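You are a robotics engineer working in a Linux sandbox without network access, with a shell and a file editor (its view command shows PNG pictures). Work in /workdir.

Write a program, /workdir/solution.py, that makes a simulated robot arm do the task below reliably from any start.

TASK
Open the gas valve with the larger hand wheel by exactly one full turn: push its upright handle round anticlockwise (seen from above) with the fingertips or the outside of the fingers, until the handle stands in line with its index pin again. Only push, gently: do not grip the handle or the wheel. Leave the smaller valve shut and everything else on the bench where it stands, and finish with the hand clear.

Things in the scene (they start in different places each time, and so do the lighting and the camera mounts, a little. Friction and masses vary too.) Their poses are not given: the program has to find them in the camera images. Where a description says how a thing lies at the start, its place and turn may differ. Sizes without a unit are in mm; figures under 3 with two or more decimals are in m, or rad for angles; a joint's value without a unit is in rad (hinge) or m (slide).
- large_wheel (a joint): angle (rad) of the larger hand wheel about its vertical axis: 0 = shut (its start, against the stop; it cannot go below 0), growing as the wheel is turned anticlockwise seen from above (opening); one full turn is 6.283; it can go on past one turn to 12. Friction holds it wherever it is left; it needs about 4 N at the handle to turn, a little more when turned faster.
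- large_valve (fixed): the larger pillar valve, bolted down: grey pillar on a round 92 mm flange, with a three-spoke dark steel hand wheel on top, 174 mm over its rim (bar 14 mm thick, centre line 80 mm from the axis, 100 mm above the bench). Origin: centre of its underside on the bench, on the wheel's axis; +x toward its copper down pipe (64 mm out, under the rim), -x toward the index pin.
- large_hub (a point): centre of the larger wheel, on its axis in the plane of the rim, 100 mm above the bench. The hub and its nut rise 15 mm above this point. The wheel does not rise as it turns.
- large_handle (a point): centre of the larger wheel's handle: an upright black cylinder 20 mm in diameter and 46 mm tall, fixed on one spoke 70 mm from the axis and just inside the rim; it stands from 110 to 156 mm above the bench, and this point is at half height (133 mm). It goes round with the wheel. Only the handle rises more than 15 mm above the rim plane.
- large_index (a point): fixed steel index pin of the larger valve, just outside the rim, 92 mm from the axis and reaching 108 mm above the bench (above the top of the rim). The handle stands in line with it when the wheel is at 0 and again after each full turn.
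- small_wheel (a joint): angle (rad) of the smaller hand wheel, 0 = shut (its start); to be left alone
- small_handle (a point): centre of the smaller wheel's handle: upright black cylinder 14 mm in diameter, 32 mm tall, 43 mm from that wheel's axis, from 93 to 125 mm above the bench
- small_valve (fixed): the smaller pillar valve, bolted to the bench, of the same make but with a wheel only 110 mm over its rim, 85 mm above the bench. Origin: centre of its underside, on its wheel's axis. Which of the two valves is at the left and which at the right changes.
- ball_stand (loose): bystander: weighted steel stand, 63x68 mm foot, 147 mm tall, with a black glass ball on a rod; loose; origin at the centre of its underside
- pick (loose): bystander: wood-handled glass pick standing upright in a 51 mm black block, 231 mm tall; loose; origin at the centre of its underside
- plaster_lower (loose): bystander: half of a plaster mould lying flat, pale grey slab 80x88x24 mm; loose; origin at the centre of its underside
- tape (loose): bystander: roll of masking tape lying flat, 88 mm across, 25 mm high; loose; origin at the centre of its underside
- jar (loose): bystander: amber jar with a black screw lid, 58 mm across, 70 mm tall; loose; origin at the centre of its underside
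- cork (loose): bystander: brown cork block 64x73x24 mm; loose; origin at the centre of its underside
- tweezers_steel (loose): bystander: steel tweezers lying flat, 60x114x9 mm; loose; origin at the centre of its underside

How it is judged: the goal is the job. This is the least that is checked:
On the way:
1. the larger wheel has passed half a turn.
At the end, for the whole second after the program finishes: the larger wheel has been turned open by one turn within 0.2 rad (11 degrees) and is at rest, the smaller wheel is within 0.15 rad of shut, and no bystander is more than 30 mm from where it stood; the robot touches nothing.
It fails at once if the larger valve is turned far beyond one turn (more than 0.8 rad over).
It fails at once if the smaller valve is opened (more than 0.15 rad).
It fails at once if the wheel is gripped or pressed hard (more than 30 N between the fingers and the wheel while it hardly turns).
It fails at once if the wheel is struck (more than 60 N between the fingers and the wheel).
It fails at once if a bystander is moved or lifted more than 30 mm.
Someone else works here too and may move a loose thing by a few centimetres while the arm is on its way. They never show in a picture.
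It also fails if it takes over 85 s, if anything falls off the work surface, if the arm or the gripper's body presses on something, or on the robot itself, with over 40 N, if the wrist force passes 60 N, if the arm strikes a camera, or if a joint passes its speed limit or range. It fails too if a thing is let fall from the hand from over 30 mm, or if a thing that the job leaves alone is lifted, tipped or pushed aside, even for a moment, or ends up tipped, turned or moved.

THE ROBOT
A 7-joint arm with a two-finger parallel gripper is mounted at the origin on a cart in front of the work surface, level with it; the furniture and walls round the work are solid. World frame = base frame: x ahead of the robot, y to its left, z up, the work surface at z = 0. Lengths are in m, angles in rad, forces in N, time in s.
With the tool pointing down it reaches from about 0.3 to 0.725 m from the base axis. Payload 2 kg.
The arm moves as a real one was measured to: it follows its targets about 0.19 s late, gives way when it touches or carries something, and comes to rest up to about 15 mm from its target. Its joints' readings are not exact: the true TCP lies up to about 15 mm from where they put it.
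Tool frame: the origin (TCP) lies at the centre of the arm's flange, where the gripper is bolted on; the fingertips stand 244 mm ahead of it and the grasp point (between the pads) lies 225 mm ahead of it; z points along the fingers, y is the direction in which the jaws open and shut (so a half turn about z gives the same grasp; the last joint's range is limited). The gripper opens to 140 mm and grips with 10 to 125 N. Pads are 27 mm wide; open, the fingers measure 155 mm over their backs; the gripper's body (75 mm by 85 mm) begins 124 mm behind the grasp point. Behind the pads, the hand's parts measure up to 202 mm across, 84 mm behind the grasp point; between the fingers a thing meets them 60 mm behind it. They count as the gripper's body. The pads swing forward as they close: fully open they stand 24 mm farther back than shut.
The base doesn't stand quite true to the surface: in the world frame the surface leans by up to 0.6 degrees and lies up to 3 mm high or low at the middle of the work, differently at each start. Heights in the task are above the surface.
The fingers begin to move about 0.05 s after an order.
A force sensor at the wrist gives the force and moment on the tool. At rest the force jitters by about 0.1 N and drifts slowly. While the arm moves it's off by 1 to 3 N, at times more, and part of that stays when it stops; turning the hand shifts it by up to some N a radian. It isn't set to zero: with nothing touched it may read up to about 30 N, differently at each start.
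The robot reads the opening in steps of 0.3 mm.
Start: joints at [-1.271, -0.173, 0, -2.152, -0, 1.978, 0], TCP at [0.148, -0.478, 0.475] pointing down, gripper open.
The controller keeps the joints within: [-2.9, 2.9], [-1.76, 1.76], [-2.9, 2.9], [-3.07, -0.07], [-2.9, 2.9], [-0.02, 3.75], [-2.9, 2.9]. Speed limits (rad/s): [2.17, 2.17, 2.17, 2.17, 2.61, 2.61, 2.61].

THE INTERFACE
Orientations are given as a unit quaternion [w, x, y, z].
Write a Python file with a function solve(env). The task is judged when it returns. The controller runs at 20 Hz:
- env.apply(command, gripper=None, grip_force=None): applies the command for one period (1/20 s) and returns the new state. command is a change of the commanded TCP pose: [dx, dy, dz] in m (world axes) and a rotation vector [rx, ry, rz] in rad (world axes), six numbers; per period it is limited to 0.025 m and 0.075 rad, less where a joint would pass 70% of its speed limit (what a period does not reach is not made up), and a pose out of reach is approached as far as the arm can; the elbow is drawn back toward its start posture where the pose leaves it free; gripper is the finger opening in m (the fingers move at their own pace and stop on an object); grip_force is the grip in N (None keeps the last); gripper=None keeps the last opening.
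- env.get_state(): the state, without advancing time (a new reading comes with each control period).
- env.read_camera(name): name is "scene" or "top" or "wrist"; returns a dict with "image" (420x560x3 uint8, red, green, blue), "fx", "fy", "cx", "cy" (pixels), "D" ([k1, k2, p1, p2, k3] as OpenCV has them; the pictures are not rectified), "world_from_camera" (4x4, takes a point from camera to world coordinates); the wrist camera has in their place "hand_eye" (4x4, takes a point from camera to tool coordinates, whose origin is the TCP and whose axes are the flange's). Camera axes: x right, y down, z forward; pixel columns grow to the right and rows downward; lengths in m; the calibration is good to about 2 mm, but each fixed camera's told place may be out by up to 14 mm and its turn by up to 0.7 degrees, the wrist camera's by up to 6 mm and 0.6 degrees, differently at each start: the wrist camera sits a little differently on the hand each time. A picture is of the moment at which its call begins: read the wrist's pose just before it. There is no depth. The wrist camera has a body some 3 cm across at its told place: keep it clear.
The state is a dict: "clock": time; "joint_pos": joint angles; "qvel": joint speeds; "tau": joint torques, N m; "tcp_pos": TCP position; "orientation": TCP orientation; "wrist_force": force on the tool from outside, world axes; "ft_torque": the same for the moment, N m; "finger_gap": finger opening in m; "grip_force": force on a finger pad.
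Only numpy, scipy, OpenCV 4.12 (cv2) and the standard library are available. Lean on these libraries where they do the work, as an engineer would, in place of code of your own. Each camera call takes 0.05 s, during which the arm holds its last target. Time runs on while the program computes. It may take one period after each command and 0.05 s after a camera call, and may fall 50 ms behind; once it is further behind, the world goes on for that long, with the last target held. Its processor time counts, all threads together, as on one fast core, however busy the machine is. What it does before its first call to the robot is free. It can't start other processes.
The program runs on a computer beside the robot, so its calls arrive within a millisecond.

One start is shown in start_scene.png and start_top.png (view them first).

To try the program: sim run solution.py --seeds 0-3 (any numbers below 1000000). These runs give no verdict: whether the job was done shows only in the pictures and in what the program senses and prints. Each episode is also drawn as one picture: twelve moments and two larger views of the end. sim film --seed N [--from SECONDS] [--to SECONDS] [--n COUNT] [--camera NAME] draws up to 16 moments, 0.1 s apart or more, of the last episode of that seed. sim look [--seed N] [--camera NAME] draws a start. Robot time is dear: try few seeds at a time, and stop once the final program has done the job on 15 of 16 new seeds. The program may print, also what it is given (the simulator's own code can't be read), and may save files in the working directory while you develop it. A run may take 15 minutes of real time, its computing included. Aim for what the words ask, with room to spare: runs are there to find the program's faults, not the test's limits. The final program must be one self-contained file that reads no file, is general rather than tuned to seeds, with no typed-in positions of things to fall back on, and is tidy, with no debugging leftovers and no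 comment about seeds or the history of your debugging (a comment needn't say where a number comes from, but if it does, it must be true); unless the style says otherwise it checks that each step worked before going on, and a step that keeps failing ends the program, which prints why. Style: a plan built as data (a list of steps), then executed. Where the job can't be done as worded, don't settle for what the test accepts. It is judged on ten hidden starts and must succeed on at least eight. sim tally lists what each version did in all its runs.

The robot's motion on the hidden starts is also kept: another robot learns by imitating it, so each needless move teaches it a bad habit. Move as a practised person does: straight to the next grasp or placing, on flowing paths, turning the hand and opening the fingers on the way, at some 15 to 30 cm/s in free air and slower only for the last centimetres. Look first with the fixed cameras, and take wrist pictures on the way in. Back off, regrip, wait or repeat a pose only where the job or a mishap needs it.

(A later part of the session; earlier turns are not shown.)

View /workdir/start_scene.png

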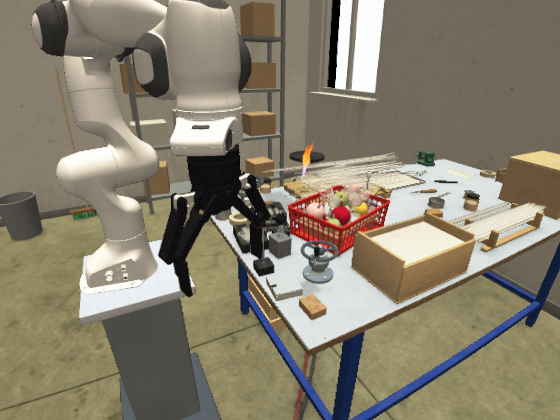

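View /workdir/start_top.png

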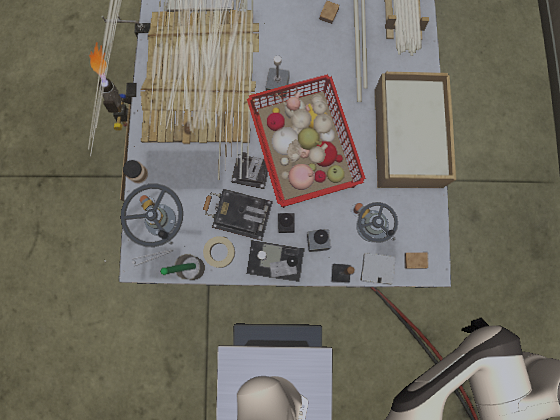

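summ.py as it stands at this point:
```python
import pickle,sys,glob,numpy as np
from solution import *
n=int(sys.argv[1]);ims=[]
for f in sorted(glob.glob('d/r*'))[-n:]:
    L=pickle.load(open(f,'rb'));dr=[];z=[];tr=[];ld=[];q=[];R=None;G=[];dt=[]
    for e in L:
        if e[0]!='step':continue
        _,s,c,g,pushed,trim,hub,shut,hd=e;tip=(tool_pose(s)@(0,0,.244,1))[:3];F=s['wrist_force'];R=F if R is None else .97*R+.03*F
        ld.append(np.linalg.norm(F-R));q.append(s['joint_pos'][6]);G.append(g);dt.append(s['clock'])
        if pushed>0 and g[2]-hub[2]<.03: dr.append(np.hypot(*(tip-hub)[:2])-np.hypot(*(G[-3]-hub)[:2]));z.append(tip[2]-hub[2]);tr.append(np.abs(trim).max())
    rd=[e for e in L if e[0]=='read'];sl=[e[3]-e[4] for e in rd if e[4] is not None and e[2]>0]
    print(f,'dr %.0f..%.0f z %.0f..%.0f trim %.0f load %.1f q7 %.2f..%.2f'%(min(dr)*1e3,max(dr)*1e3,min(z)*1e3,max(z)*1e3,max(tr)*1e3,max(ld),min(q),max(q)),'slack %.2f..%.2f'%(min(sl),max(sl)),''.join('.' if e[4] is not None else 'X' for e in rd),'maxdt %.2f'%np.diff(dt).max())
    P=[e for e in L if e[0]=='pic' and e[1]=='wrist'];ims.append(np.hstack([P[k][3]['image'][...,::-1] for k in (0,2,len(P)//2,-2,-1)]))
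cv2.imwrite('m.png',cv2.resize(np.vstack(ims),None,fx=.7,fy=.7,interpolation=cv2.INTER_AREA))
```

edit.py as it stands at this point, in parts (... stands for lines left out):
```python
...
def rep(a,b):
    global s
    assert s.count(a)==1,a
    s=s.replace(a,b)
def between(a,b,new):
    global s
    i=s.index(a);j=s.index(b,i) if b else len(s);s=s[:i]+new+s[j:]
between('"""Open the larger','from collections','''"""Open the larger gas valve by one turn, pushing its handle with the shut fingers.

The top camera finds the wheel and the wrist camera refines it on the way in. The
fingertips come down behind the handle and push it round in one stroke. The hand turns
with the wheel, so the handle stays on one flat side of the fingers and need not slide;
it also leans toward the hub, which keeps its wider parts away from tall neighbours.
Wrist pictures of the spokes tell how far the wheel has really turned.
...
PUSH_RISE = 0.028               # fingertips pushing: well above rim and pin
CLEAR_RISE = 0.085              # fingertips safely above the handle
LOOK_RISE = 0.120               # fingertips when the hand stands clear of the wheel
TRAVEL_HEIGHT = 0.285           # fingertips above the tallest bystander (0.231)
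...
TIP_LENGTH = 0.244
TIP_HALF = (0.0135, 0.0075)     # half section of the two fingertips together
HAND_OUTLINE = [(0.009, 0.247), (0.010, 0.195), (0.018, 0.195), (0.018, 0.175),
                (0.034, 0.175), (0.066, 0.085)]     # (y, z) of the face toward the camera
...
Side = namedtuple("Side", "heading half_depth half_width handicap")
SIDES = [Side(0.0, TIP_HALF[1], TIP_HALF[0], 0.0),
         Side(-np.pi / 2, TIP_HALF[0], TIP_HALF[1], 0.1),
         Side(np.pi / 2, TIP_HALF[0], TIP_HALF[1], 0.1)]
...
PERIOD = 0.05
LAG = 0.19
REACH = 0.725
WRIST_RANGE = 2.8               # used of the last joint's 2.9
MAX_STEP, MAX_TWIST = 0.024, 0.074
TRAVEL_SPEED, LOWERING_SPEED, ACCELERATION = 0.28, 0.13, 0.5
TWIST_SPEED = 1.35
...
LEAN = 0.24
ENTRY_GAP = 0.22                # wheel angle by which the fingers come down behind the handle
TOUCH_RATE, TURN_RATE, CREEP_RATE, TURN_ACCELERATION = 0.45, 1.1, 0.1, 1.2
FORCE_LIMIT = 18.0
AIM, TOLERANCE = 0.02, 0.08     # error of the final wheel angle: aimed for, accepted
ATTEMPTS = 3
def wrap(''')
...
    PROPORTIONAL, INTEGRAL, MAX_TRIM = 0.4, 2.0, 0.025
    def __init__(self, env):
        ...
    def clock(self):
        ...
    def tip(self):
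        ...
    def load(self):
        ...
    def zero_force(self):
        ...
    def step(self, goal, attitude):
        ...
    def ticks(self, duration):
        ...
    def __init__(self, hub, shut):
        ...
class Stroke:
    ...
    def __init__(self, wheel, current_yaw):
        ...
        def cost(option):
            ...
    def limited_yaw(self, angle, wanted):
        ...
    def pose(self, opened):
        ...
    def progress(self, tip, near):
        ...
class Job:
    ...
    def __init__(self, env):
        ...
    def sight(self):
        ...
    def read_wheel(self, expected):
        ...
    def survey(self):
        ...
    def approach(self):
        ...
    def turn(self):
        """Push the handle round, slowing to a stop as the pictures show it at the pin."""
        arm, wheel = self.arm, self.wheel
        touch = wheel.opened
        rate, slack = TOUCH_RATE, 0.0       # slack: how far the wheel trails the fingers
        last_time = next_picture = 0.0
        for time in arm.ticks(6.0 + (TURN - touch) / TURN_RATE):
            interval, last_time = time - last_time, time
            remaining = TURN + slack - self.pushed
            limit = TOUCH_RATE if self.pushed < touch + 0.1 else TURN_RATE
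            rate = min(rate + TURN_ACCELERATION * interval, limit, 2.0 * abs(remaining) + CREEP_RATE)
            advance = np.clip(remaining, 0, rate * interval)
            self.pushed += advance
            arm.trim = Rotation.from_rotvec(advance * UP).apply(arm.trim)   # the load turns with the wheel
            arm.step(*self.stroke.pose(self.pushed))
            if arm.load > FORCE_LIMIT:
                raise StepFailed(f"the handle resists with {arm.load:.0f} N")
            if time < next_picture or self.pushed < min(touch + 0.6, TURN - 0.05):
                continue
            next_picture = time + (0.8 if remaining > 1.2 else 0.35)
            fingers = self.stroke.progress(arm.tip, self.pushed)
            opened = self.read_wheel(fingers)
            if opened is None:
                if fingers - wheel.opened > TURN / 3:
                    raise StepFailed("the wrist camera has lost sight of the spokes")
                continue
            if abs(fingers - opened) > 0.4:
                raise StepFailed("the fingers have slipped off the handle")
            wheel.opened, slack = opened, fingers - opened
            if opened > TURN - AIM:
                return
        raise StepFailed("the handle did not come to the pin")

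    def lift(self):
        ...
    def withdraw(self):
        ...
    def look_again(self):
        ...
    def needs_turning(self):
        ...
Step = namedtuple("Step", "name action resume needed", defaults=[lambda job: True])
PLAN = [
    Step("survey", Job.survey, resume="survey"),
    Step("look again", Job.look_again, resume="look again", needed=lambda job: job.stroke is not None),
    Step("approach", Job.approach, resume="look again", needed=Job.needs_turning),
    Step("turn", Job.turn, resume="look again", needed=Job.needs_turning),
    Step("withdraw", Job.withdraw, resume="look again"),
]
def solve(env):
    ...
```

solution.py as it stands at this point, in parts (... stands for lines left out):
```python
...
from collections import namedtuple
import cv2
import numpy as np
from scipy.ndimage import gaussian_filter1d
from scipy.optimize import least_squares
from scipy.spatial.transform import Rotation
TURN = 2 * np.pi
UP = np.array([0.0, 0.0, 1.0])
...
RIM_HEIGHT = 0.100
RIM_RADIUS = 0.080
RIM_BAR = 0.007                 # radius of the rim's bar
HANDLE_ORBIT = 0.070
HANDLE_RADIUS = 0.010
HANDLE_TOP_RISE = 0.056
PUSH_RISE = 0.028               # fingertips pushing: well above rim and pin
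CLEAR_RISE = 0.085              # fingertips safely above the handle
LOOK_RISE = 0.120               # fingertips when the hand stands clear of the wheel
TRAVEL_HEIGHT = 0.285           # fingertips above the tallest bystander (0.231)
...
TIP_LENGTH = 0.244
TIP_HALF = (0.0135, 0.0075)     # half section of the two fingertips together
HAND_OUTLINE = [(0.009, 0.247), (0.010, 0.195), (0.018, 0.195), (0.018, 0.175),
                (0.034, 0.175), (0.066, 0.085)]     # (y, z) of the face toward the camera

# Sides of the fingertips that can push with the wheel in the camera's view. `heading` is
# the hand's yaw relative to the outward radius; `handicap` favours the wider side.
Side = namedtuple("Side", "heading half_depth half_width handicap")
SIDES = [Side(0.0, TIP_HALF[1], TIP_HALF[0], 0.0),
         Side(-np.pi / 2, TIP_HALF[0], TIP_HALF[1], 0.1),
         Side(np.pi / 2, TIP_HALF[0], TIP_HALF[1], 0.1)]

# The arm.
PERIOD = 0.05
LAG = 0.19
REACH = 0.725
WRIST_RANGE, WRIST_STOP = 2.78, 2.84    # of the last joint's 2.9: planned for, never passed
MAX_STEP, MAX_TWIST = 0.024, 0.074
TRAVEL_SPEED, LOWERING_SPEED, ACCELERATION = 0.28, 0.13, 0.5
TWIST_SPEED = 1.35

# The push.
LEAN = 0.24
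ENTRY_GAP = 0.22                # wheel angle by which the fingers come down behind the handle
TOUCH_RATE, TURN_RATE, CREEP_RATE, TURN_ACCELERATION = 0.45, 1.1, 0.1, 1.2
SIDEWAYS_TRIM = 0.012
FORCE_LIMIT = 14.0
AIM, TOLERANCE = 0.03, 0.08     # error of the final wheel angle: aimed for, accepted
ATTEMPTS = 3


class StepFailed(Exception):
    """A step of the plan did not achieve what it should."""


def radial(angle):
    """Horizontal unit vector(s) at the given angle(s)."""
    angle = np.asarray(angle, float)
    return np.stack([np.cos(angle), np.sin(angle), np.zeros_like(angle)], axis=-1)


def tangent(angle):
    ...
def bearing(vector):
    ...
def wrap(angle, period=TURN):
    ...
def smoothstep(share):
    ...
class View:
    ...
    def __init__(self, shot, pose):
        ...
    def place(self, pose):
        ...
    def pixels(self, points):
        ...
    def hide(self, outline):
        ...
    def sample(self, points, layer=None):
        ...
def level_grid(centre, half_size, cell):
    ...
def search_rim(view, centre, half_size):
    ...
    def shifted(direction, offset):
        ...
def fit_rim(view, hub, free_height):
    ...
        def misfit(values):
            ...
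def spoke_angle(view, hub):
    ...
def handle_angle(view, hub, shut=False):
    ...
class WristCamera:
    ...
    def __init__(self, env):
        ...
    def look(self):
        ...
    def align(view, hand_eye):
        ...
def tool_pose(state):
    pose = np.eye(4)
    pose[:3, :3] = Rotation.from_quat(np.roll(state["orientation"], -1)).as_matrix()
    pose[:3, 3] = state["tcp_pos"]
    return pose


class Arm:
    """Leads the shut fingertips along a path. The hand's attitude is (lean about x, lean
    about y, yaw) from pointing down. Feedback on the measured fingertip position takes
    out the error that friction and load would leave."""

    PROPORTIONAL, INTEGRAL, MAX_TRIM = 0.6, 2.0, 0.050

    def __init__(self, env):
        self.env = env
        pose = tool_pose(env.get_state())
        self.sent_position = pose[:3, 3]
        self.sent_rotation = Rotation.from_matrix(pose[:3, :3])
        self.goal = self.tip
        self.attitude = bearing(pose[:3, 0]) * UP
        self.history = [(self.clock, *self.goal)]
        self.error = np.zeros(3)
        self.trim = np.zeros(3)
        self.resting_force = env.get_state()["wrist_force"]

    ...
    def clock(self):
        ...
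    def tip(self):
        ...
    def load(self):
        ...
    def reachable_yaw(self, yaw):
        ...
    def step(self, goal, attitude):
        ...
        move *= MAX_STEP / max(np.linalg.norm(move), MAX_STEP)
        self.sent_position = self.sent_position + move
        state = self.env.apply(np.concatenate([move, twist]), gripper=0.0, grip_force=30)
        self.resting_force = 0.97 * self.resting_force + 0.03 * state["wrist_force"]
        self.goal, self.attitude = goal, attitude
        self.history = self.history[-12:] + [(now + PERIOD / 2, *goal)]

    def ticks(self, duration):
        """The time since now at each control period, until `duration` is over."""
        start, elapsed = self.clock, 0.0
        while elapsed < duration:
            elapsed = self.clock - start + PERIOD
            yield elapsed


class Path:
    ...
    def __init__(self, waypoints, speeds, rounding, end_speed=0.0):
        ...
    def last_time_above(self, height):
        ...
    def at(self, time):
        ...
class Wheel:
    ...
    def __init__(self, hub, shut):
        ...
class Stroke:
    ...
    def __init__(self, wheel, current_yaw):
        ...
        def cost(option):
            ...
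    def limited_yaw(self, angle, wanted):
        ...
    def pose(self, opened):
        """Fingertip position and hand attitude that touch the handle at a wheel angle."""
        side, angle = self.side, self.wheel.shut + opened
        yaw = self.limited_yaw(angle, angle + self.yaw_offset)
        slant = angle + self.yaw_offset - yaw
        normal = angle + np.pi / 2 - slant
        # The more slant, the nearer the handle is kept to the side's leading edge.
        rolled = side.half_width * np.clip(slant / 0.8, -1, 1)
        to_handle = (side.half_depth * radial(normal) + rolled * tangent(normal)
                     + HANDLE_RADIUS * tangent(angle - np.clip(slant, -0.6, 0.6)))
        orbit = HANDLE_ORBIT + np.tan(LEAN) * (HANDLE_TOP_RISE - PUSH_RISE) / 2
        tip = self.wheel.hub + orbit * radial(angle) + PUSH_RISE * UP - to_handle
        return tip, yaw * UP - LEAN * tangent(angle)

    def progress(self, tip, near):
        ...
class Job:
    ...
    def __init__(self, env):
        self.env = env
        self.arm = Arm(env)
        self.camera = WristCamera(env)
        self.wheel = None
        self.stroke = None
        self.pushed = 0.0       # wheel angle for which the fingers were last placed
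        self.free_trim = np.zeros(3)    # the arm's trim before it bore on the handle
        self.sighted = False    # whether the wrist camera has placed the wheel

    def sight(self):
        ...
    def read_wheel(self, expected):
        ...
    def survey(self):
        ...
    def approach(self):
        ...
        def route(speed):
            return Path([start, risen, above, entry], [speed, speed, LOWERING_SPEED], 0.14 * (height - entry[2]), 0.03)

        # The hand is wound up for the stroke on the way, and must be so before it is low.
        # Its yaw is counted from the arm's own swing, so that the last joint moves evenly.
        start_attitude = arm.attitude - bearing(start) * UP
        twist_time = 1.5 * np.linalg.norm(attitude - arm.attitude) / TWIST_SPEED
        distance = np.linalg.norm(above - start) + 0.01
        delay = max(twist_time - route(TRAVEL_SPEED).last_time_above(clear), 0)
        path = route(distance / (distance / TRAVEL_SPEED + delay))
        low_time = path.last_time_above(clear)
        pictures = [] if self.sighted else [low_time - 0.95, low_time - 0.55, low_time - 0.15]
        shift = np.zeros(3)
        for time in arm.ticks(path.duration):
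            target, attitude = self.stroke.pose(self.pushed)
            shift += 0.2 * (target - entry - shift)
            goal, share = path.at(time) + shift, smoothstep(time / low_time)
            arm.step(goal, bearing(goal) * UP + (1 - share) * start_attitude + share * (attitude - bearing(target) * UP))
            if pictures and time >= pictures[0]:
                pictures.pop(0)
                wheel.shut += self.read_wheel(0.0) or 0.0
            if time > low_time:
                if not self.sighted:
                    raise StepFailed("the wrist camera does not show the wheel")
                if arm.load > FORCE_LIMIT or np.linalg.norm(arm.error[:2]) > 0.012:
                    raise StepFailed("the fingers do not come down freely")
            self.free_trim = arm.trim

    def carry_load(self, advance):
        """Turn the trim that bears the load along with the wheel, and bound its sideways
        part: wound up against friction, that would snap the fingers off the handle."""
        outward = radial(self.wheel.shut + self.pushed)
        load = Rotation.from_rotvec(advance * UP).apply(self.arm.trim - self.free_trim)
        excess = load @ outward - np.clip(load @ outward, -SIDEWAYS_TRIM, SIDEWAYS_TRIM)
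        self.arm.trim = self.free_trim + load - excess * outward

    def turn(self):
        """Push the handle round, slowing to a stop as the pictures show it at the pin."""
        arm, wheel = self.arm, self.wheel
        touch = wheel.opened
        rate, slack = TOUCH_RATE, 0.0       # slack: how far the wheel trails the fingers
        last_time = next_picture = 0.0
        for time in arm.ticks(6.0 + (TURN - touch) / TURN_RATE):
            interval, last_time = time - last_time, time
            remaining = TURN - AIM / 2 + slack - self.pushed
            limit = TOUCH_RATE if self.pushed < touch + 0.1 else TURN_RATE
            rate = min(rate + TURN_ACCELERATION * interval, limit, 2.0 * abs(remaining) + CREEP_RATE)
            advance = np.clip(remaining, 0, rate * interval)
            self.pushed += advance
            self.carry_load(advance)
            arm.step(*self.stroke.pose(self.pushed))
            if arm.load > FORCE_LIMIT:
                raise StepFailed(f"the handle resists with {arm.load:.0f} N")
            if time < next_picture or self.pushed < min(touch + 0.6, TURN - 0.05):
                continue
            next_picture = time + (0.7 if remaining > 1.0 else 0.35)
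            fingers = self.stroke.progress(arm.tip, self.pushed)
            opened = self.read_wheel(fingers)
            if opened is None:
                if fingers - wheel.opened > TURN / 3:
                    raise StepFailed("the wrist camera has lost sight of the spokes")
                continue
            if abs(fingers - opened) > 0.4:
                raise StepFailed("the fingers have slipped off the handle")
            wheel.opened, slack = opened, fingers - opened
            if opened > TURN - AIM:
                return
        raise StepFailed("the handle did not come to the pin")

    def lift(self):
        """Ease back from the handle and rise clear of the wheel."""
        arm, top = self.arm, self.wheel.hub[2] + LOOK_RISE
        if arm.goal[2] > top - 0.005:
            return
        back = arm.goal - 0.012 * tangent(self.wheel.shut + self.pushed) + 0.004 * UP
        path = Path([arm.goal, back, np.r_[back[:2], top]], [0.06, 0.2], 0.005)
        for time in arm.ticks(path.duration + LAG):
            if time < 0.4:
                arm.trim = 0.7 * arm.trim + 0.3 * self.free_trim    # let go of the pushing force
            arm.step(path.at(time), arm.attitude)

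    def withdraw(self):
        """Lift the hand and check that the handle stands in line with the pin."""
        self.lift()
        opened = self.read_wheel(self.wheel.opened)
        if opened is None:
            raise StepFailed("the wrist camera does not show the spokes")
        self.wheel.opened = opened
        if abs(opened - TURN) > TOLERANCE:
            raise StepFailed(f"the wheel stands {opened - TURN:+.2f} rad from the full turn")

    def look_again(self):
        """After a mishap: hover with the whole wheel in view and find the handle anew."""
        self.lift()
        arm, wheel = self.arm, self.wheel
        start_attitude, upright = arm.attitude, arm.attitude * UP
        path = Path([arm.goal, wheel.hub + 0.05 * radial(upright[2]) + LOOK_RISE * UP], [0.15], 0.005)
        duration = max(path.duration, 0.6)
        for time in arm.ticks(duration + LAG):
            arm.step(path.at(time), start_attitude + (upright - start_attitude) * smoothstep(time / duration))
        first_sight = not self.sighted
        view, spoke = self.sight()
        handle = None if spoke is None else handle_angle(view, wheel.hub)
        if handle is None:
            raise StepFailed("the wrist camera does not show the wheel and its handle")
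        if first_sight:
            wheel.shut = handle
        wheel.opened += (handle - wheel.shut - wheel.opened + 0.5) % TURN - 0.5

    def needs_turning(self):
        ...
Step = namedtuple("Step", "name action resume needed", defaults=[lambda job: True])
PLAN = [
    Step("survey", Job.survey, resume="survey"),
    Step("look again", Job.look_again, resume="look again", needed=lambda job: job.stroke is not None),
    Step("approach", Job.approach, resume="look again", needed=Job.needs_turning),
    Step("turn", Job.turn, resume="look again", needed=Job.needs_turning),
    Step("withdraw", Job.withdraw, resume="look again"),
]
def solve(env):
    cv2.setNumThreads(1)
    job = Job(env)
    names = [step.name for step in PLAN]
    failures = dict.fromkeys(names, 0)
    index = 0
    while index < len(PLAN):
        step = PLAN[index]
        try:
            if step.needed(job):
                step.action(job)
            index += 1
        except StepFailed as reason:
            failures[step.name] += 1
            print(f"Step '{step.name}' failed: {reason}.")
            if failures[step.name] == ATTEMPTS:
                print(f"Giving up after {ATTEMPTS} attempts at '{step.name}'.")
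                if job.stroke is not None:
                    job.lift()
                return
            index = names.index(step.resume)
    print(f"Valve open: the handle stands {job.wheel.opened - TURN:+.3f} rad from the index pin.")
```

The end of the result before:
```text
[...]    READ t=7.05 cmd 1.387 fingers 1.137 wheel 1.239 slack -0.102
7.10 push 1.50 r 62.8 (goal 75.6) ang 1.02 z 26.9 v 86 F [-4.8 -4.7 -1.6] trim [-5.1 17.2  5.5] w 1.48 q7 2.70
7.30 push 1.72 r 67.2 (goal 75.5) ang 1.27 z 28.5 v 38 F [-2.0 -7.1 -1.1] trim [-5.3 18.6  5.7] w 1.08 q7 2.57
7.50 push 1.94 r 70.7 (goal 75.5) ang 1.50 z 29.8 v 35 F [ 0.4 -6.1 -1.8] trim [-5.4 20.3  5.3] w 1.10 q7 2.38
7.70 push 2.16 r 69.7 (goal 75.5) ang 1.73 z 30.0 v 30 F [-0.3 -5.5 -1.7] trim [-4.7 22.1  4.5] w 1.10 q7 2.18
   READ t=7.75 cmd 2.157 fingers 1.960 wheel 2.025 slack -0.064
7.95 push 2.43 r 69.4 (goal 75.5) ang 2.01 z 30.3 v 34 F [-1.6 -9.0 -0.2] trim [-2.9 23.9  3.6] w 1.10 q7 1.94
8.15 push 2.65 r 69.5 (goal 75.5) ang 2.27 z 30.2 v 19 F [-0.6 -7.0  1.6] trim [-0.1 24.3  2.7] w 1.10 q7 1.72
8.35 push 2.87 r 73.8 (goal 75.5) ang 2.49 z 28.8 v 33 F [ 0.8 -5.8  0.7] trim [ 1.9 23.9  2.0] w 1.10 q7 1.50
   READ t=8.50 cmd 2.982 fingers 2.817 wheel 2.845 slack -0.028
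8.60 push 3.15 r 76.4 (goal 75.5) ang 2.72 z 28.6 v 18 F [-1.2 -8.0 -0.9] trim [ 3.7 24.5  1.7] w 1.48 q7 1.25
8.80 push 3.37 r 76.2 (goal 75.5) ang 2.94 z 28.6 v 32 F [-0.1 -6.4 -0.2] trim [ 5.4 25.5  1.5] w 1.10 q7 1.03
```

```bash
cd /workdir; cat > edit4.py <<'E'
exec(open('edit.py').read().split("between('\"\"\"Open")[0])
rep('rolled = side.half_width * np.clip(slant / 0.8, -1, 1)','rolled = np.clip(1.3 * HANDLE_RADIUS * slant, -side.half_width, side.half_width)')
rep('np.clip(slant, -0.6, 0.6)','np.clip(slant, -0.75, 0.75)')
rep('TIP_HALF[1], 0.1),\n','TIP_HALF[1], 0.05),\n');rep('TIP_HALF[1], 0.1)]','TIP_HALF[1], 0.05)]')
rep('''            self.free_trim = arm.trim
''','''        arm.note_offset()
''')
rep('''        self.free_trim = np.zeros(3)    # the arm's trim before it bore on the handle
''','')
between('    def carry_load','    def turn(self)','')
rep('self.carry_load(advance)','arm.carry_load(advance, radial(wheel.shut + self.pushed))')
rep("arm.trim = 0.7 * arm.trim + 0.3 * self.free_trim    # let go of the pushing force","arm.shed_load()")
rep('SIDEWAYS_TRIM = 0.012\n','')
rep('''0.6, 2.0, 0.050
''','''0.6, 2.0, 0.050
    FRICTION_TRIM = 0.015       # about what the joints' friction alone calls for
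''')
rep('''        self.trim = np.zeros(3)
''','''        self.trim = np.zeros(3)
        self.offset = np.zeros(3)       # the part of the trim due to neither load nor friction
''')
rep('''    def ticks(self''','''    def note_offset(self):
        """Call while nothing is touched."""
        self.offset = self.trim * (1 - self.FRICTION_TRIM / max(np.linalg.norm(self.trim), self.FRICTION_TRIM))

    def carry_load(self, angle, sideways):
        """Turn the trim that bears the load through an angle, and bound its sideways part:
        wound up against a sticking contact, that would snap the fingers off the handle."""
        bearing_load = Rotation.from_rotvec(angle * UP).apply(self.trim - self.offset)
        across = bearing_load @ sideways
        excess = across - np.clip(across, -self.FRICTION_TRIM, self.FRICTION_TRIM)
        self.trim = self.offset + bearing_load - excess * sideways

    def shed_load(self):
        """Let the pushing force fade; call for a few periods."""
        self.trim = self.offset + 0.7 * (self.trim - self.offset)

    def ticks(self''')
rep('''AIM, TOLERANCE = 0.03, 0.08     # error of the final wheel angle: aimed for, accepted''','''RUN_ON = 0.025                  # the wheel turns about this far while the arm is stopping
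TOLERANCE = 0.08                # of the final wheel angle''')
rep('TURN - AIM / 2 + slack','TURN + slack')
between('            if time < next_picture','        raise StepFailed("the handle did not come','''            fingers = self.stroke.progress(arm.tip, self.pushed)
            if time >= next_picture and self.pushed > min(touch + 0.6, TURN - 0.05):
                next_picture = time + (0.7 if remaining > 1.0 else 0.4)
                slack = self.check_contact(fingers, slack)
            if fingers - slack > TURN - RUN_ON:
                return
''')
rep('''    def turn(self):''','''    def check_contact(self, fingers, slack):
        """Check from a picture that the wheel keeps up with the fingers. Returns by how
        much it trails them, or the former `slack` if the picture does not tell."""
        opened = self.read_wheel(fingers)
        if opened is None:
            if fingers - self.wheel.opened > TURN / 3:
                raise StepFailed("the wrist camera has lost sight of the spokes")
            return slack
        if abs(fingers - opened) > 0.4:
            raise StepFailed("the fingers have slipped off the handle")
        self.wheel.opened = opened
        return fingers - opened

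    def turn(self):''')
rep('''        opened = self.read_wheel(self.wheel.opened)
''','''        opened = self.read_wheel(TURN)
''')
rep('''        if abs(opened - TURN) > TOLERANCE:
            raise StepFailed(f"the wheel stands {opened - TURN:+.2f} rad from the full turn")
''','''        if opened > TURN + TOLERANCE:
            raise Hopeless(f"the handle stands {opened - TURN:.2f} rad past the pin")
        if self.needs_turning():
            raise StepFailed(f"the handle stands {TURN - opened:.2f} rad short of the pin")
''')
rep('''def radial(angle):''','''class Hopeless(StepFailed):
    """A failure that another attempt would not mend."""


def radial(angle):''')
rep('''        wheel.opened += (handle - wheel.shut - wheel.opened + 0.5) % TURN - 0.5
''','''        opened = wheel.opened + (handle - wheel.shut - wheel.opened + 0.5) % TURN - 0.5
        if opened > self.pushed + 1.0:
            raise StepFailed("the handle shows where the fingers cannot have pushed it")
        wheel.opened = opened
''')
rep('''            if failures[step.name] == ATTEMPTS:
                print(f"Giving up after {ATTEMPTS} attempts at '{step.name}'.")
''','''            if failures[step.name] == ATTEMPTS or isinstance(reason, Hopeless):
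                print("Giving up.")
''')
open('solution.py','w').write(s)
E
python3 edit4.py; cat solution.py wrap.py > dev.py; for s in 10 61 162 46; do sim run dev.py --seeds $s; done; python3 summ.py 4
```

```text
seed 10: ran (14.2 s)
  peaks (forces smoothed over 0.04 s; joint_speed as a share of its limit): {'wrist_N': 6.9, 'joint_speed': 0.55}
  printed:
    Valve open: the handle stands +0.000 rad from the index pin.
    eye [-3.2 -4. ]
    hub [0.507 0.302 0.1  ] shut 2.74 side 1.6 slants [-0.0, 1.11]
    d/r1799216548548.pkl
seed 10 drawn, picture: /workdir/pics/film_15_10.png
1 run
seed 61: ran (12.45 s)
  peaks (forces smoothed over 0.04 s; joint_speed as a share of its limit): {'wrist_N': 9.45, 'joint_speed': 0.63}
  printed:
    Valve open: the handle stands -0.009 rad from the index pin.
    eye [-2.8 -2.4]
    hub [ 0.405 -0.276  0.096] shut 3.48 side 0.0 slants [-0.0, 1.14]
    d/r1799216577873.pkl
seed 61 drawn, picture: /workdir/pics/film_16_61.png
1 run
seed 162: ran (12.35 s)
  peaks (forces smoothed over 0.04 s; joint_speed as a share of its limit): {'wrist_N': 8.82, 'joint_speed': 0.7}
  printed:
    Valve open: the handle stands -0.017 rad from the index pin.
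    eye [ 6.4 -2.4]
    hub [ 0.488 -0.372  0.098] shut 3.52 side -1.6 slants [-1.06, 0.0]
    d/r1799216610147.pkl
seed 162 drawn, picture: /workdir/pics/film_17_162.png
1 run
seed 46: ran (14.55 s)
  peaks (forces smoothed over 0.04 s; joint_speed as a share of its limit): {'wrist_N': 8.47, 'joint_speed': 0.59}
  printed:
    Valve open: the handle stands +0.017 rad from the index pin.
    eye [ 3.6 -0.8]
    hub [0.644 0.345 0.1  ] shut 3.79 side 0.0 slants [-0.26, 0.47]
    d/r1799216640424.pkl
seed 46 drawn, picture: /workdir/pics/film_18_46.png
1 run
d/r1799216548548.pkl dr -4..4 z 23..29 trim 26 load 9.0 q7 -2.72..2.73 slack -0.04..0.02 ............. maxdt 0.10
d/r1799216577873.pkl dr -6..4 z 25..29 trim 24 load 6.9 q7 -2.82..2.44 slack -0.07..0.04 .............. maxdt 0.10
d/r1799216610147.pkl dr -6..7 z 25..31 trim 30 load 7.3 q7 -2.48..2.73 slack -0.02..0.03 .............. maxdt 0.10
d/r1799216640424.pkl dr -3..4 z 25..31 trim 42 load 9.3 q7 -2.73..2.76 slack -0.07..0.01 .............. maxdt 0.10
```

```bash
cd /workdir; sed -n '1,100p;195,600p' solution.py; awk 'length>120' solution.py; python3 -m pyflakes solution.py
```

```bash
cd /workdir; cat solution.py wrap.py > dev.py; cat >> dev.py <<'E'

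_pose = Stroke.pose
_first = []
def _p(self, o):
    if not _first: _first.append(self)
    tip, att = _pose(self, o)
    if self is _first[0]: tip = tip + 0.04 * smoothstep((o - 3.3) / 0.5) * UP
    return tip, att
Stroke.pose = _p
E
sim run dev.py --seeds 3; python3 - <<'E'
import pickle,numpy as np
L=pickle.load(open('d/r1799216640424.pkl','rb'));S=[e for e in L if e[0]=='step']
print(max(e[1]['joint_pos'][3] for e in S));print(np.round([e[5]*1e3 for e in S[90::12]]))
E
```

```text
"""Open the larger gas valve by one turn, pushing its handle with the shut fingers.

The top camera finds the wheel and the wrist camera refines it on the way in. The
fingertips come down behind the handle and push it round in one stroke. The hand turns
with the wheel, so the handle stays on one flat side of the fingers and need not slide;
it also leans toward the hub, which keeps its wider parts away from tall neighbours.
Wrist pictures of the spokes tell how far the wheel has really turned.
Units are m, rad, N and s.
"""
from collections import namedtuple

import cv2
import numpy as np
from scipy.ndimage import gaussian_filter1d
from scipy.optimize import least_squares
from scipy.spatial.transform import Rotation

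TURN = 2 * np.pi
UP = np.array([0.0, 0.0, 1.0])

# The larger valve. Heights named *_RISE are above the plane of the rim.
RIM_HEIGHT = 0.100
RIM_RADIUS = 0.080
RIM_BAR = 0.007                 # radius of the rim's bar
HANDLE_ORBIT = 0.070
HANDLE_RADIUS = 0.010
HANDLE_TOP_RISE = 0.056
PUSH_RISE = 0.028               # fingertips pushing: well above rim and pin
CLEAR_RISE = 0.085              # fingertips safely above the handle
LOOK_RISE = 0.120               # fingertips when the hand stands clear of the wheel
TRAVEL_HEIGHT = 0.285           # fingertips above the tallest bystander (0.231)

# The shut hand, in the tool frame.
TIP_LENGTH = 0.244
TIP_HALF = (0.0135, 0.0075)     # half section of the two fingertips together
HAND_OUTLINE = [(0.009, 0.247), (0.010, 0.195), (0.018, 0.195), (0.018, 0.175),
                (0.034, 0.175), (0.066, 0.085)]     # (y, z) of the face toward the camera

# Sides of the fingertips that can push with the wheel in the camera's view. `heading` is
# the hand's yaw relative to the outward radius; `handicap` favours the wider side.
Side = namedtuple("Side", "heading half_depth half_width handicap")
SIDES = [Side(0.0, TIP_HALF[1], TIP_HALF[0], 0.0),
         Side(-np.pi / 2, TIP_HALF[0], TIP_HALF[1], 0.05),
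         Side(np.pi / 2, TIP_HALF[0], TIP_HALF[1], 0.05)]

# The arm.
PERIOD = 0.05
LAG = 0.19
REACH = 0.725
WRIST_RANGE, WRIST_STOP = 2.78, 2.84    # of the last joint's 2.9: planned for, never passed
MAX_STEP, MAX_TWIST = 0.024, 0.074
TRAVEL_SPEED, LOWERING_SPEED, ACCELERATION = 0.28, 0.13, 0.5
TWIST_SPEED = 1.35

# The push.
LEAN = 0.24
ENTRY_GAP = 0.22                # wheel angle by which the fingers come down behind the handle
TOUCH_RATE, TURN_RATE, CREEP_RATE, TURN_ACCELERATION = 0.45, 1.1, 0.1, 1.2
FORCE_LIMIT = 14.0
RUN_ON = 0.025                  # the wheel turns about this far while the arm is stopping
TOLERANCE = 0.08                # of the final wheel angle
ATTEMPTS = 3


class StepFailed(Exception):
    """A step of the plan did not achieve what it should."""


class Hopeless(StepFailed):
    """A failure that another attempt would not mend."""


def radial(angle):
    """Horizontal unit vector(s) at the given angle(s)."""
    angle = np.asarray(angle, float)
    return np.stack([np.cos(angle), np.sin(angle), np.zeros_like(angle)], axis=-1)


def tangent(angle):
    return radial(np.asarray(angle) + np.pi / 2)


def bearing(vector):
    return np.arctan2(vector[1], vector[0])


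def wrap(angle, period=TURN):
    return (angle + period / 2) % period - period / 2


def smoothstep(share):
    share = np.clip(share, 0.0, 1.0)
    return share * share * (3 - 2 * share)


# ---------------------------------------------------------------- seeing

class View:
    """An undistorted picture, looked up by points in space. Brightness is logarithmic,
    so that contrasts do not depend on the lighting."""
    contrast = np.clip(np.nan_to_num(np.minimum(left, right)), 0, 0.3) / 0.3
    score = gaussian_filter1d(contrast.mean(axis=1).reshape(3, -1).sum(axis=0), 3, mode="wrap")
    return angles[score.argmax()] if score.max() > 0.4 else None


def handle_angle(view, hub, shut=False):
    """Angle of the spoke that bears the black handle; None if that is not plain. On a
    wheel known to be shut, the yellow band of the pipe opposite is evidence too."""
    spoke = spoke_angle(view, hub)
    if spoke is None:
        return None
    angles = spoke + np.arange(3) * TURN / 3
    outward = radial(angles)[:, None]
    body = np.array([0.005 * radial(a) + rise * UP for a in np.arange(6) * TURN / 6 for rise in (0.035, 0.05)])
    rim = np.nanmedian(view.sample(hub + RIM_RADIUS * radial(np.linspace(0, TURN, 48))[None]))
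    score = np.nan_to_num(rim - view.sample(hub + HANDLE_ORBIT * outward + body).mean(axis=1))
    if shut:
        colour = view.colour.astype(np.float32) + 10
        pipe = hub - outward * np.linspace(0.03, 0.06, 10)[:, None] - 0.035 * UP
        score += np.nan_to_num(view.sample(pipe, np.log(colour[..., 0] / colour[..., 2])).mean(axis=1))
    second, best = np.sort(score)[-2:]
    return angles[score.argmax()] if best - second > 0.15 else None


class WristCamera:
    """Wrist pictures placed in the world, with the hand masked out. The camera's mounting
    is corrected so that the shut fingertips lie where the pictures show them."""

    def __init__(self, env):
        self.env = env
        self.hand_eye = None

    def look(self):
        tool = tool_pose(self.env.get_state())
        shot = self.env.read_camera("wrist")
        view = View(shot, shot["hand_eye"])
        if self.hand_eye is None:
            self.hand_eye = self.align(view, shot["hand_eye"])
        hand_eye = shot["hand_eye"] if self.hand_eye is None else self.hand_eye
        outline = [(-TIP_HALF[0] - 0.002, y, z) for y, z in HAND_OUTLINE]
        view.place(hand_eye)
        view.hide(view.pixels(np.vstack([outline, np.multiply(outline[::-1], (1, -1, 1))])))
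        view.place(tool @ hand_eye)
        return view

    @staticmethod
    def align(view, hand_eye):
        """The corrected mounting, or None if the fingertips do not stand out."""
        edge = np.array([-TIP_HALF[0], 0, TIP_LENGTH])
        shifts = level_grid(np.zeros(3), 0.012, 0.0004).reshape(-1, 1, 3)
        along = np.linspace(0.002, 0.014, 5)
        sides = [(edge + (0, side * TIP_HALF[1], -back), (0, side, 0)) for back in 2 * along for side in (1, -1)]
        front = [(edge + (0, y, 0), (-1, 0, 0)) for y in (-0.005, -0.003, 0.003, 0.005)]
        contrasts = []
        for points, outward in (map(np.array, zip(*group)) for group in (sides, front)):
            step = view.sample(points + shifts + 0.0008 * outward) - view.sample(points + shifts - 0.0008 * outward)
            contrasts.append(step.mean(axis=1))
        best = np.argmax(contrasts[0] + contrasts[1])
        if min(contrasts[0][best], contrasts[1][best]) < 0.3:
            return None
        corrected = np.array(hand_eye)
        corrected[:3, 3] -= shifts[best, 0]
        return corrected


# ---------------------------------------------------------------- moving

def tool_pose(state):
    pose = np.eye(4)
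    pose[:3, :3] = Rotation.from_quat(np.roll(state["orientation"], -1)).as_matrix()
    pose[:3, 3] = state["tcp_pos"]
    return pose


class Arm:
    """Leads the shut fingertips along a path. The hand's attitude is (lean about x, lean
    about y, yaw) from pointing down. Feedback on the measured fingertip position takes
    out the error that friction and load would leave."""

    PROPORTIONAL, INTEGRAL, MAX_TRIM = 0.6, 2.0, 0.050
    FRICTION_TRIM = 0.015       # about what the joints' friction alone calls for

    def __init__(self, env):
        self.env = env
        pose = tool_pose(env.get_state())
        self.sent_position = pose[:3, 3]
        self.sent_rotation = Rotation.from_matrix(pose[:3, :3])
        self.goal = self.tip
        self.attitude = bearing(pose[:3, 0]) * UP
        self.history = [(self.clock, *self.goal)]
        self.error = np.zeros(3)
        self.trim = np.zeros(3)
        self.offset = np.zeros(3)       # the part of the trim due to neither load nor friction
        self.resting_force = env.get_state()["wrist_force"]

    @property
    def clock(self):
        return self.env.get_state()["clock"]

    @property
    def tip(self):
        return (tool_pose(self.env.get_state()) @ (0, 0, TIP_LENGTH, 1))[:3]

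    @property
    def load(self):
        """The wrist force less its recent mean, since the sensor's zero drifts as the hand turns."""
        return np.linalg.norm(self.env.get_state()["wrist_force"] - self.resting_force)

    def reachable_yaw(self, yaw):
        """The nearest yaw that keeps the last joint off its limit, where commands get lost."""
        state = self.env.get_state()
        pose = tool_pose(state)
        swing = bearing(self.sent_position) - bearing(pose[:3, 3])
        present = Rotation.from_matrix(pose[:3, :3]).as_quat()      # (x, y) hold half the yaw
        turned = wrap(self.attitude[2] - 2 * bearing(present)) + yaw - self.attitude[2]
        joint = state["joint_pos"][6] + swing - turned
        return yaw + joint - np.clip(joint, -WRIST_STOP, WRIST_STOP)

    def step(self, goal, attitude):
        """Command one period."""
        now = self.clock
        times, *coordinates = np.transpose(self.history)
        self.error = np.array([np.interp(now - LAG, times, c) for c in coordinates]) - self.tip
        self.trim = np.clip(self.trim + self.INTEGRAL * PERIOD * self.error, -self.MAX_TRIM, self.MAX_TRIM)
        rotation = (Rotation.from_rotvec([*attitude[:2], 0])
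                    * Rotation.from_euler("xz", [np.pi, self.reachable_yaw(attitude[2])]))
        twist = (rotation * self.sent_rotation.inv()).as_rotvec()
        twist *= MAX_TWIST / max(np.linalg.norm(twist), MAX_TWIST)
        self.sent_rotation = Rotation.from_rotvec(twist) * self.sent_rotation
        flange = goal + self.trim + self.PROPORTIONAL * self.error - self.sent_rotation.apply(TIP_LENGTH * UP)
        move = flange - self.sent_position
        move *= MAX_STEP / max(np.linalg.norm(move), MAX_STEP)
        self.sent_position = self.sent_position + move
        state = self.env.apply(np.concatenate([move, twist]), gripper=0.0, grip_force=30)
        self.resting_force = 0.97 * self.resting_force + 0.03 * state["wrist_force"]
        self.goal, self.attitude = goal, attitude
        self.history = self.history[-12:] + [(now + PERIOD / 2, *goal)]

    def note_offset(self):
        """Call while nothing is touched."""
        self.offset = self.trim * (1 - self.FRICTION_TRIM / max(np.linalg.norm(self.trim), self.FRICTION_TRIM))

    def carry_load(self, angle, sideways):
        """Turn the trim that bears the load through an angle, and bound its sideways part:
        wound up against a sticking contact, that would snap the fingers off the handle."""
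        bearing_load = Rotation.from_rotvec(angle * UP).apply(self.trim - self.offset)
        across = bearing_load @ sideways
        excess = across - np.clip(across, -self.FRICTION_TRIM, self.FRICTION_TRIM)
        self.trim = self.offset + bearing_load - excess * sideways

    def shed_load(self):
        """Let the pushing force fade; call for a few periods."""
        self.trim = self.offset + 0.7 * (self.trim - self.offset)

    def ticks(self, duration):
        """The time since now at each control period, until `duration` is over."""
        start, elapsed = self.clock, 0.0
        while elapsed < duration:
            elapsed = self.clock - start + PERIOD
            yield elapsed


class Path:
    """A timed path through waypoints, its corners rounded, with a speed limit per leg."""

    def __init__(self, waypoints, speeds, rounding, end_speed=0.0):
        waypoints = np.array(waypoints)
        knots = np.r_[0, np.cumsum(np.linalg.norm(np.diff(waypoints, axis=0), axis=1) + 1e-6)]
        arc, cell = np.linspace(0, knots[-1], 300, retstep=True)
        points = np.column_stack([np.interp(arc, knots, c) for c in waypoints.T])
        sigma = min(rounding / cell, 40)
        pad = int(4 * sigma) + 1
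        padded = np.pad(points, ((pad, pad), (0, 0)), "reflect", reflect_type="odd")
        self.points = gaussian_filter1d(padded, sigma, axis=0)[pad:-pad]
        limit = np.take(speeds, np.searchsorted(knots[1:-1], arc)).astype(float)
        limit[0], limit[-1] = 0.0, end_speed
        speed = np.sqrt(np.min(limit ** 2 + 2 * ACCELERATION * np.abs(arc[:, None] - arc), axis=1))
        lengths = np.linalg.norm(np.diff(self.points, axis=0), axis=1)
        self.times = np.r_[0, np.cumsum(2 * lengths / (speed[:-1] + speed[1:]))]
        self.duration = self.times[-1]

    def last_time_above(self, height):
        return self.times[self.points[:, 2] > height][-1]

    def at(self, time):
        return np.array([np.interp(time, self.times, c) for c in self.points.T])


# ---------------------------------------------------------------- the job

class Wheel:
    """What is known of the larger wheel."""

    def __init__(self, hub, shut):
        self.hub = hub
        self.shut = shut        # direction of the index pin, where the handle starts
        self.opened = 0.0       # wheel angle last seen


class Stroke:
    """The hand's poses for pushing the wheel from where it is to the full turn. The wrist
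    turns less than a full circle, so near either end the hand stops turning and the handle
    rolls a little along the fingers; the side is chosen to keep that slant smallest."""

    def __init__(self, wheel, current_yaw):
        self.wheel = wheel
        ends = wheel.shut + np.array([wheel.opened, TURN])

        def cost(option):
            side, offset = option
            yaws = np.array([self.limited_yaw(angle, angle + offset) for angle in ends])
            return np.abs(ends + offset - yaws).max() + side.handicap + 0.03 * abs(yaws[0] - current_yaw)

        options = [(side, side.heading + turns * TURN) for side in SIDES for turns in range(-3, 2)]
        self.side, self.yaw_offset = min(options, key=cost)

    def limited_yaw(self, angle, wanted):
        """The wanted yaw, eased into the last joint's range, which the lean shifts."""
        ahead = bearing(self.wheel.hub - 2 * HANDLE_RADIUS * tangent(angle))
        middle = ahead - 0.7 * LEAN * np.sin(angle - ahead)
        over, under = 0.08 * np.logaddexp(0, (np.array([1, -1]) * (wanted - middle) - WRIST_RANGE) / 0.08)
        return wanted - over + under

    def pose(self, opened):
        """Fingertip position and hand attitude that touch the handle at a wheel angle."""
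        side, angle = self.side, self.wheel.shut + opened
        yaw = self.limited_yaw(angle, angle + self.yaw_offset)
        slant = angle + self.yaw_offset - yaw
        normal = angle + np.pi / 2 - slant
        # The more slant, the nearer the handle is kept to the side's leading edge.
        rolled = np.clip(1.3 * HANDLE_RADIUS * slant, -side.half_width, side.half_width)
        to_handle = (side.half_depth * radial(normal) + rolled * tangent(normal)
                     + HANDLE_RADIUS * tangent(angle - np.clip(slant, -0.75, 0.75)))
        orbit = HANDLE_ORBIT + np.tan(LEAN) * (HANDLE_TOP_RISE - PUSH_RISE) / 2
        tip = self.wheel.hub + orbit * radial(angle) + PUSH_RISE * UP - to_handle
        return tip, yaw * UP - LEAN * tangent(angle)

    def progress(self, tip, near):
        """The wheel angle, near a given one, that goes with a fingertip position."""
        for _ in range(2):
            near += wrap(bearing(tip - self.wheel.hub) - bearing(self.pose(near)[0] - self.wheel.hub))
        return near


class Job:
    """The actions of which the plan is made. Each raises StepFailed if its check fails."""

    def __init__(self, env):
        self.env = env
        self.arm = Arm(env)
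        self.camera = WristCamera(env)
        self.wheel = None
        self.stroke = None
        self.pushed = 0.0       # wheel angle for which the fingers were last placed
        self.sighted = False    # whether the wrist camera has placed the wheel

    def sight(self):
        """Refine the hub from a wrist picture. Returns the picture and the spokes' angle
        (None if the wheel does not show)."""
        view, guess = self.camera.look(), self.wheel.hub
        if not self.sighted:
            guess, _ = max((search_rim(view, guess + dz * UP, 0.07) for dz in (-0.012, 0, 0.012)),
                           key=lambda found: found[1])
        hub = fit_rim(view, guess, free_height=self.arm.goal[2] > guess[2] + HANDLE_TOP_RISE)
        if hub is None or self.camera.hand_eye is None or abs(hub[2] - RIM_HEIGHT) > 0.035:
            return view, None
        spoke = spoke_angle(view, hub)
        if spoke is not None:
            self.wheel.hub = self.wheel.hub + (0.6 if self.sighted else 1.0) * (hub - self.wheel.hub)
            self.sighted = True
        return view, spoke

    def read_wheel(self, expected):
        """The wheel angle nearest `expected` that fits the spokes; None if they do not show."""
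        _, spoke = self.sight()
        return None if spoke is None else expected + wrap(spoke - self.wheel.shut - expected, TURN / 3)

    def survey(self):
        """Find the wheel and its handle with the top camera, anywhere in reach ahead."""
        shot = self.env.read_camera("top")
        view = View(shot, shot["world_from_camera"])
        hub, share = max((search_rim(view, np.array([0.7 * REACH, side * 0.4 * REACH, RIM_HEIGHT]), 0.4 * REACH)
                          for side in (1, -1)), key=lambda found: found[1])
        shut = handle_angle(view, hub, shut=True) if share > 0.42 else None
        if shut is None:
            raise StepFailed("the top camera does not show the larger wheel and its handle")
        self.wheel = Wheel(hub, shut)

    def approach(self):
        """Fly in and come down behind the handle, sighting the wheel on the way."""
        arm, wheel = self.arm, self.wheel
        self.stroke = Stroke(wheel, arm.attitude[2])
        self.pushed = wheel.opened - ENTRY_GAP
        start = arm.goal
        entry, attitude = self.stroke.pose(self.pushed)
        height = wheel.hub[2] + LOOK_RISE if self.sighted else TRAVEL_HEIGHT
        above = np.r_[entry[:2], height]
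        risen = np.r_[(start + 0.3 * (above - start))[:2], height]
        clear = wheel.hub[2] + CLEAR_RISE

        def route(speed):
            return Path([start, risen, above, entry], [speed, speed, LOWERING_SPEED], 0.14 * (height - entry[2]), 0.03)

        # The hand is wound up for the stroke on the way, and must be so before it is low.
        # Its yaw is counted from the arm's own swing, so that the last joint moves evenly.
        start_attitude = arm.attitude - bearing(start) * UP
        twist_time = 1.5 * np.linalg.norm(attitude - arm.attitude) / TWIST_SPEED
        distance = np.linalg.norm(above - start) + 0.01
        delay = max(twist_time - route(TRAVEL_SPEED).last_time_above(clear), 0)
        path = route(distance / (distance / TRAVEL_SPEED + delay))
        low_time = path.last_time_above(clear)
        pictures = [] if self.sighted else [low_time - 0.95, low_time - 0.55, low_time - 0.15]
        shift = np.zeros(3)
        for time in arm.ticks(path.duration):
            target, attitude = self.stroke.pose(self.pushed)
            shift += 0.2 * (target - entry - shift)
            goal, share = path.at(time) + shift, smoothstep(time / low_time)
            arm.step(goal, bearing(goal) * UP + (1 - share) * start_attitude + share * (attitude - bearing(target) * UP))
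            if pictures and time >= pictures[0]:
                pictures.pop(0)
                wheel.shut += self.read_wheel(0.0) or 0.0
            if time > low_time:
                if not self.sighted:
                    raise StepFailed("the wrist camera does not show the wheel")
                if arm.load > FORCE_LIMIT or np.linalg.norm(arm.error[:2]) > 0.012:
                    raise StepFailed("the fingers do not come down freely")
        arm.note_offset()

    def check_contact(self, fingers, slack):
        """Check from a picture that the wheel keeps up with the fingers. Returns by how
        much it trails them, or the former `slack` if the picture does not tell."""
        opened = self.read_wheel(fingers)
        if opened is None:
            if fingers - self.wheel.opened > TURN / 3:
                raise StepFailed("the wrist camera has lost sight of the spokes")
            return slack
        if abs(fingers - opened) > 0.4:
            raise StepFailed("the fingers have slipped off the handle")
        self.wheel.opened = opened
        return fingers - opened

    def turn(self):
        """Push the handle round, slowing to a stop as the pictures show it at the pin."""
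        arm, wheel = self.arm, self.wheel
        touch = wheel.opened
        rate, slack = TOUCH_RATE, 0.0       # slack: how far the wheel trails the fingers
        last_time = next_picture = 0.0
        for time in arm.ticks(6.0 + (TURN - touch) / TURN_RATE):
            interval, last_time = time - last_time, time
            remaining = TURN + slack - self.pushed
            limit = TOUCH_RATE if self.pushed < touch + 0.1 else TURN_RATE
            rate = min(rate + TURN_ACCELERATION * interval, limit, 2.0 * abs(remaining) + CREEP_RATE)
            advance = np.clip(remaining, 0, rate * interval)
            self.pushed += advance
            arm.carry_load(advance, radial(wheel.shut + self.pushed))
            arm.step(*self.stroke.pose(self.pushed))
            if arm.load > FORCE_LIMIT:
                raise StepFailed(f"the handle resists with {arm.load:.0f} N")
            fingers = self.stroke.progress(arm.tip, self.pushed)
            if time >= next_picture and self.pushed > min(touch + 0.6, TURN - 0.05):
                next_picture = time + (0.7 if remaining > 1.0 else 0.4)
                slack = self.check_contact(fingers, slack)
            if fingers - slack > TURN - RUN_ON:
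                return
        raise StepFailed("the handle did not come to the pin")

    def lift(self):
        """Ease back from the handle and rise clear of the wheel."""
        arm, top = self.arm, self.wheel.hub[2] + LOOK_RISE
        if arm.goal[2] > top - 0.005:
            return
        back = arm.goal - 0.012 * tangent(self.wheel.shut + self.pushed) + 0.004 * UP
        path = Path([arm.goal, back, np.r_[back[:2], top]], [0.06, 0.2], 0.005)
        for time in arm.ticks(path.duration + LAG):
            if time < 0.4:
                arm.shed_load()
            arm.step(path.at(time), arm.attitude)

    def withdraw(self):
        """Lift the hand and check that the handle stands in line with the pin."""
        self.lift()
        opened = self.read_wheel(TURN)
        if opened is None:
            raise StepFailed("the wrist camera does not show the spokes")
        self.wheel.opened = opened
        if opened > TURN + TOLERANCE:
            raise Hopeless(f"the handle stands {opened - TURN:.2f} rad past the pin")
        if self.needs_turning():
            raise StepFailed(f"the handle stands {TURN - opened:.2f} rad short of the pin")

    def look_again(self):
        """After a mishap: hover with the whole wheel in view and find the handle anew."""
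        self.lift()
        arm, wheel = self.arm, self.wheel
        start_attitude, upright = arm.attitude, arm.attitude * UP
        path = Path([arm.goal, wheel.hub + 0.05 * radial(upright[2]) + LOOK_RISE * UP], [0.15], 0.005)
        duration = max(path.duration, 0.6)
        for time in arm.ticks(duration + LAG):
            arm.step(path.at(time), start_attitude + (upright - start_attitude) * smoothstep(time / duration))
        first_sight = not self.sighted
        view, spoke = self.sight()
        handle = None if spoke is None else handle_angle(view, wheel.hub)
        if handle is None:
            raise StepFailed("the wrist camera does not show the wheel and its handle")
        if first_sight:
            wheel.shut = handle
            arm.step(goal, bearing(goal) * UP + (1 - share) * start_attitude + share * (attitude - bearing(target) * UP))
```

```text
seed 3: ran (18.8 s)
  peaks (forces smoothed over 0.04 s; joint_speed as a share of its limit): {'wrist_N': 8.75, 'joint_speed': 0.69}
  printed:
    Step 'turn' failed: the fingers have slipped off the handle.
    Valve open: the handle stands -0.009 rad from the index pin.
    eye [-1.2 -0. ]
    hub [ 0.451 -0.339  0.1  ] shut 3.01 side -1.6 slants [-1.53, 0.0]
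    d/r1799216692768.pkl
seed 3 drawn, picture: /workdir/pics/film_19_3.png
1 run
-0.8785373653971186
[[  8.  18.  -3.]
 [  5.  21.  -0.]
 [  5.  15.  -2.]
 [ 10.   8.  -4.]
 [ 17.  15.  -3.]
 [ 14.  32.  -2.]
 [ -9.  41.  -1.]
 [-25.  24.  -0.]
 [-22.   4.   2.]
 [ -7.   2.   3.]
 [ -1.  -1.  -0.]
 [  5.  -4.  -3.]
 [  4.   6.  -0.]
 [ 11.  15.   0.]]
```

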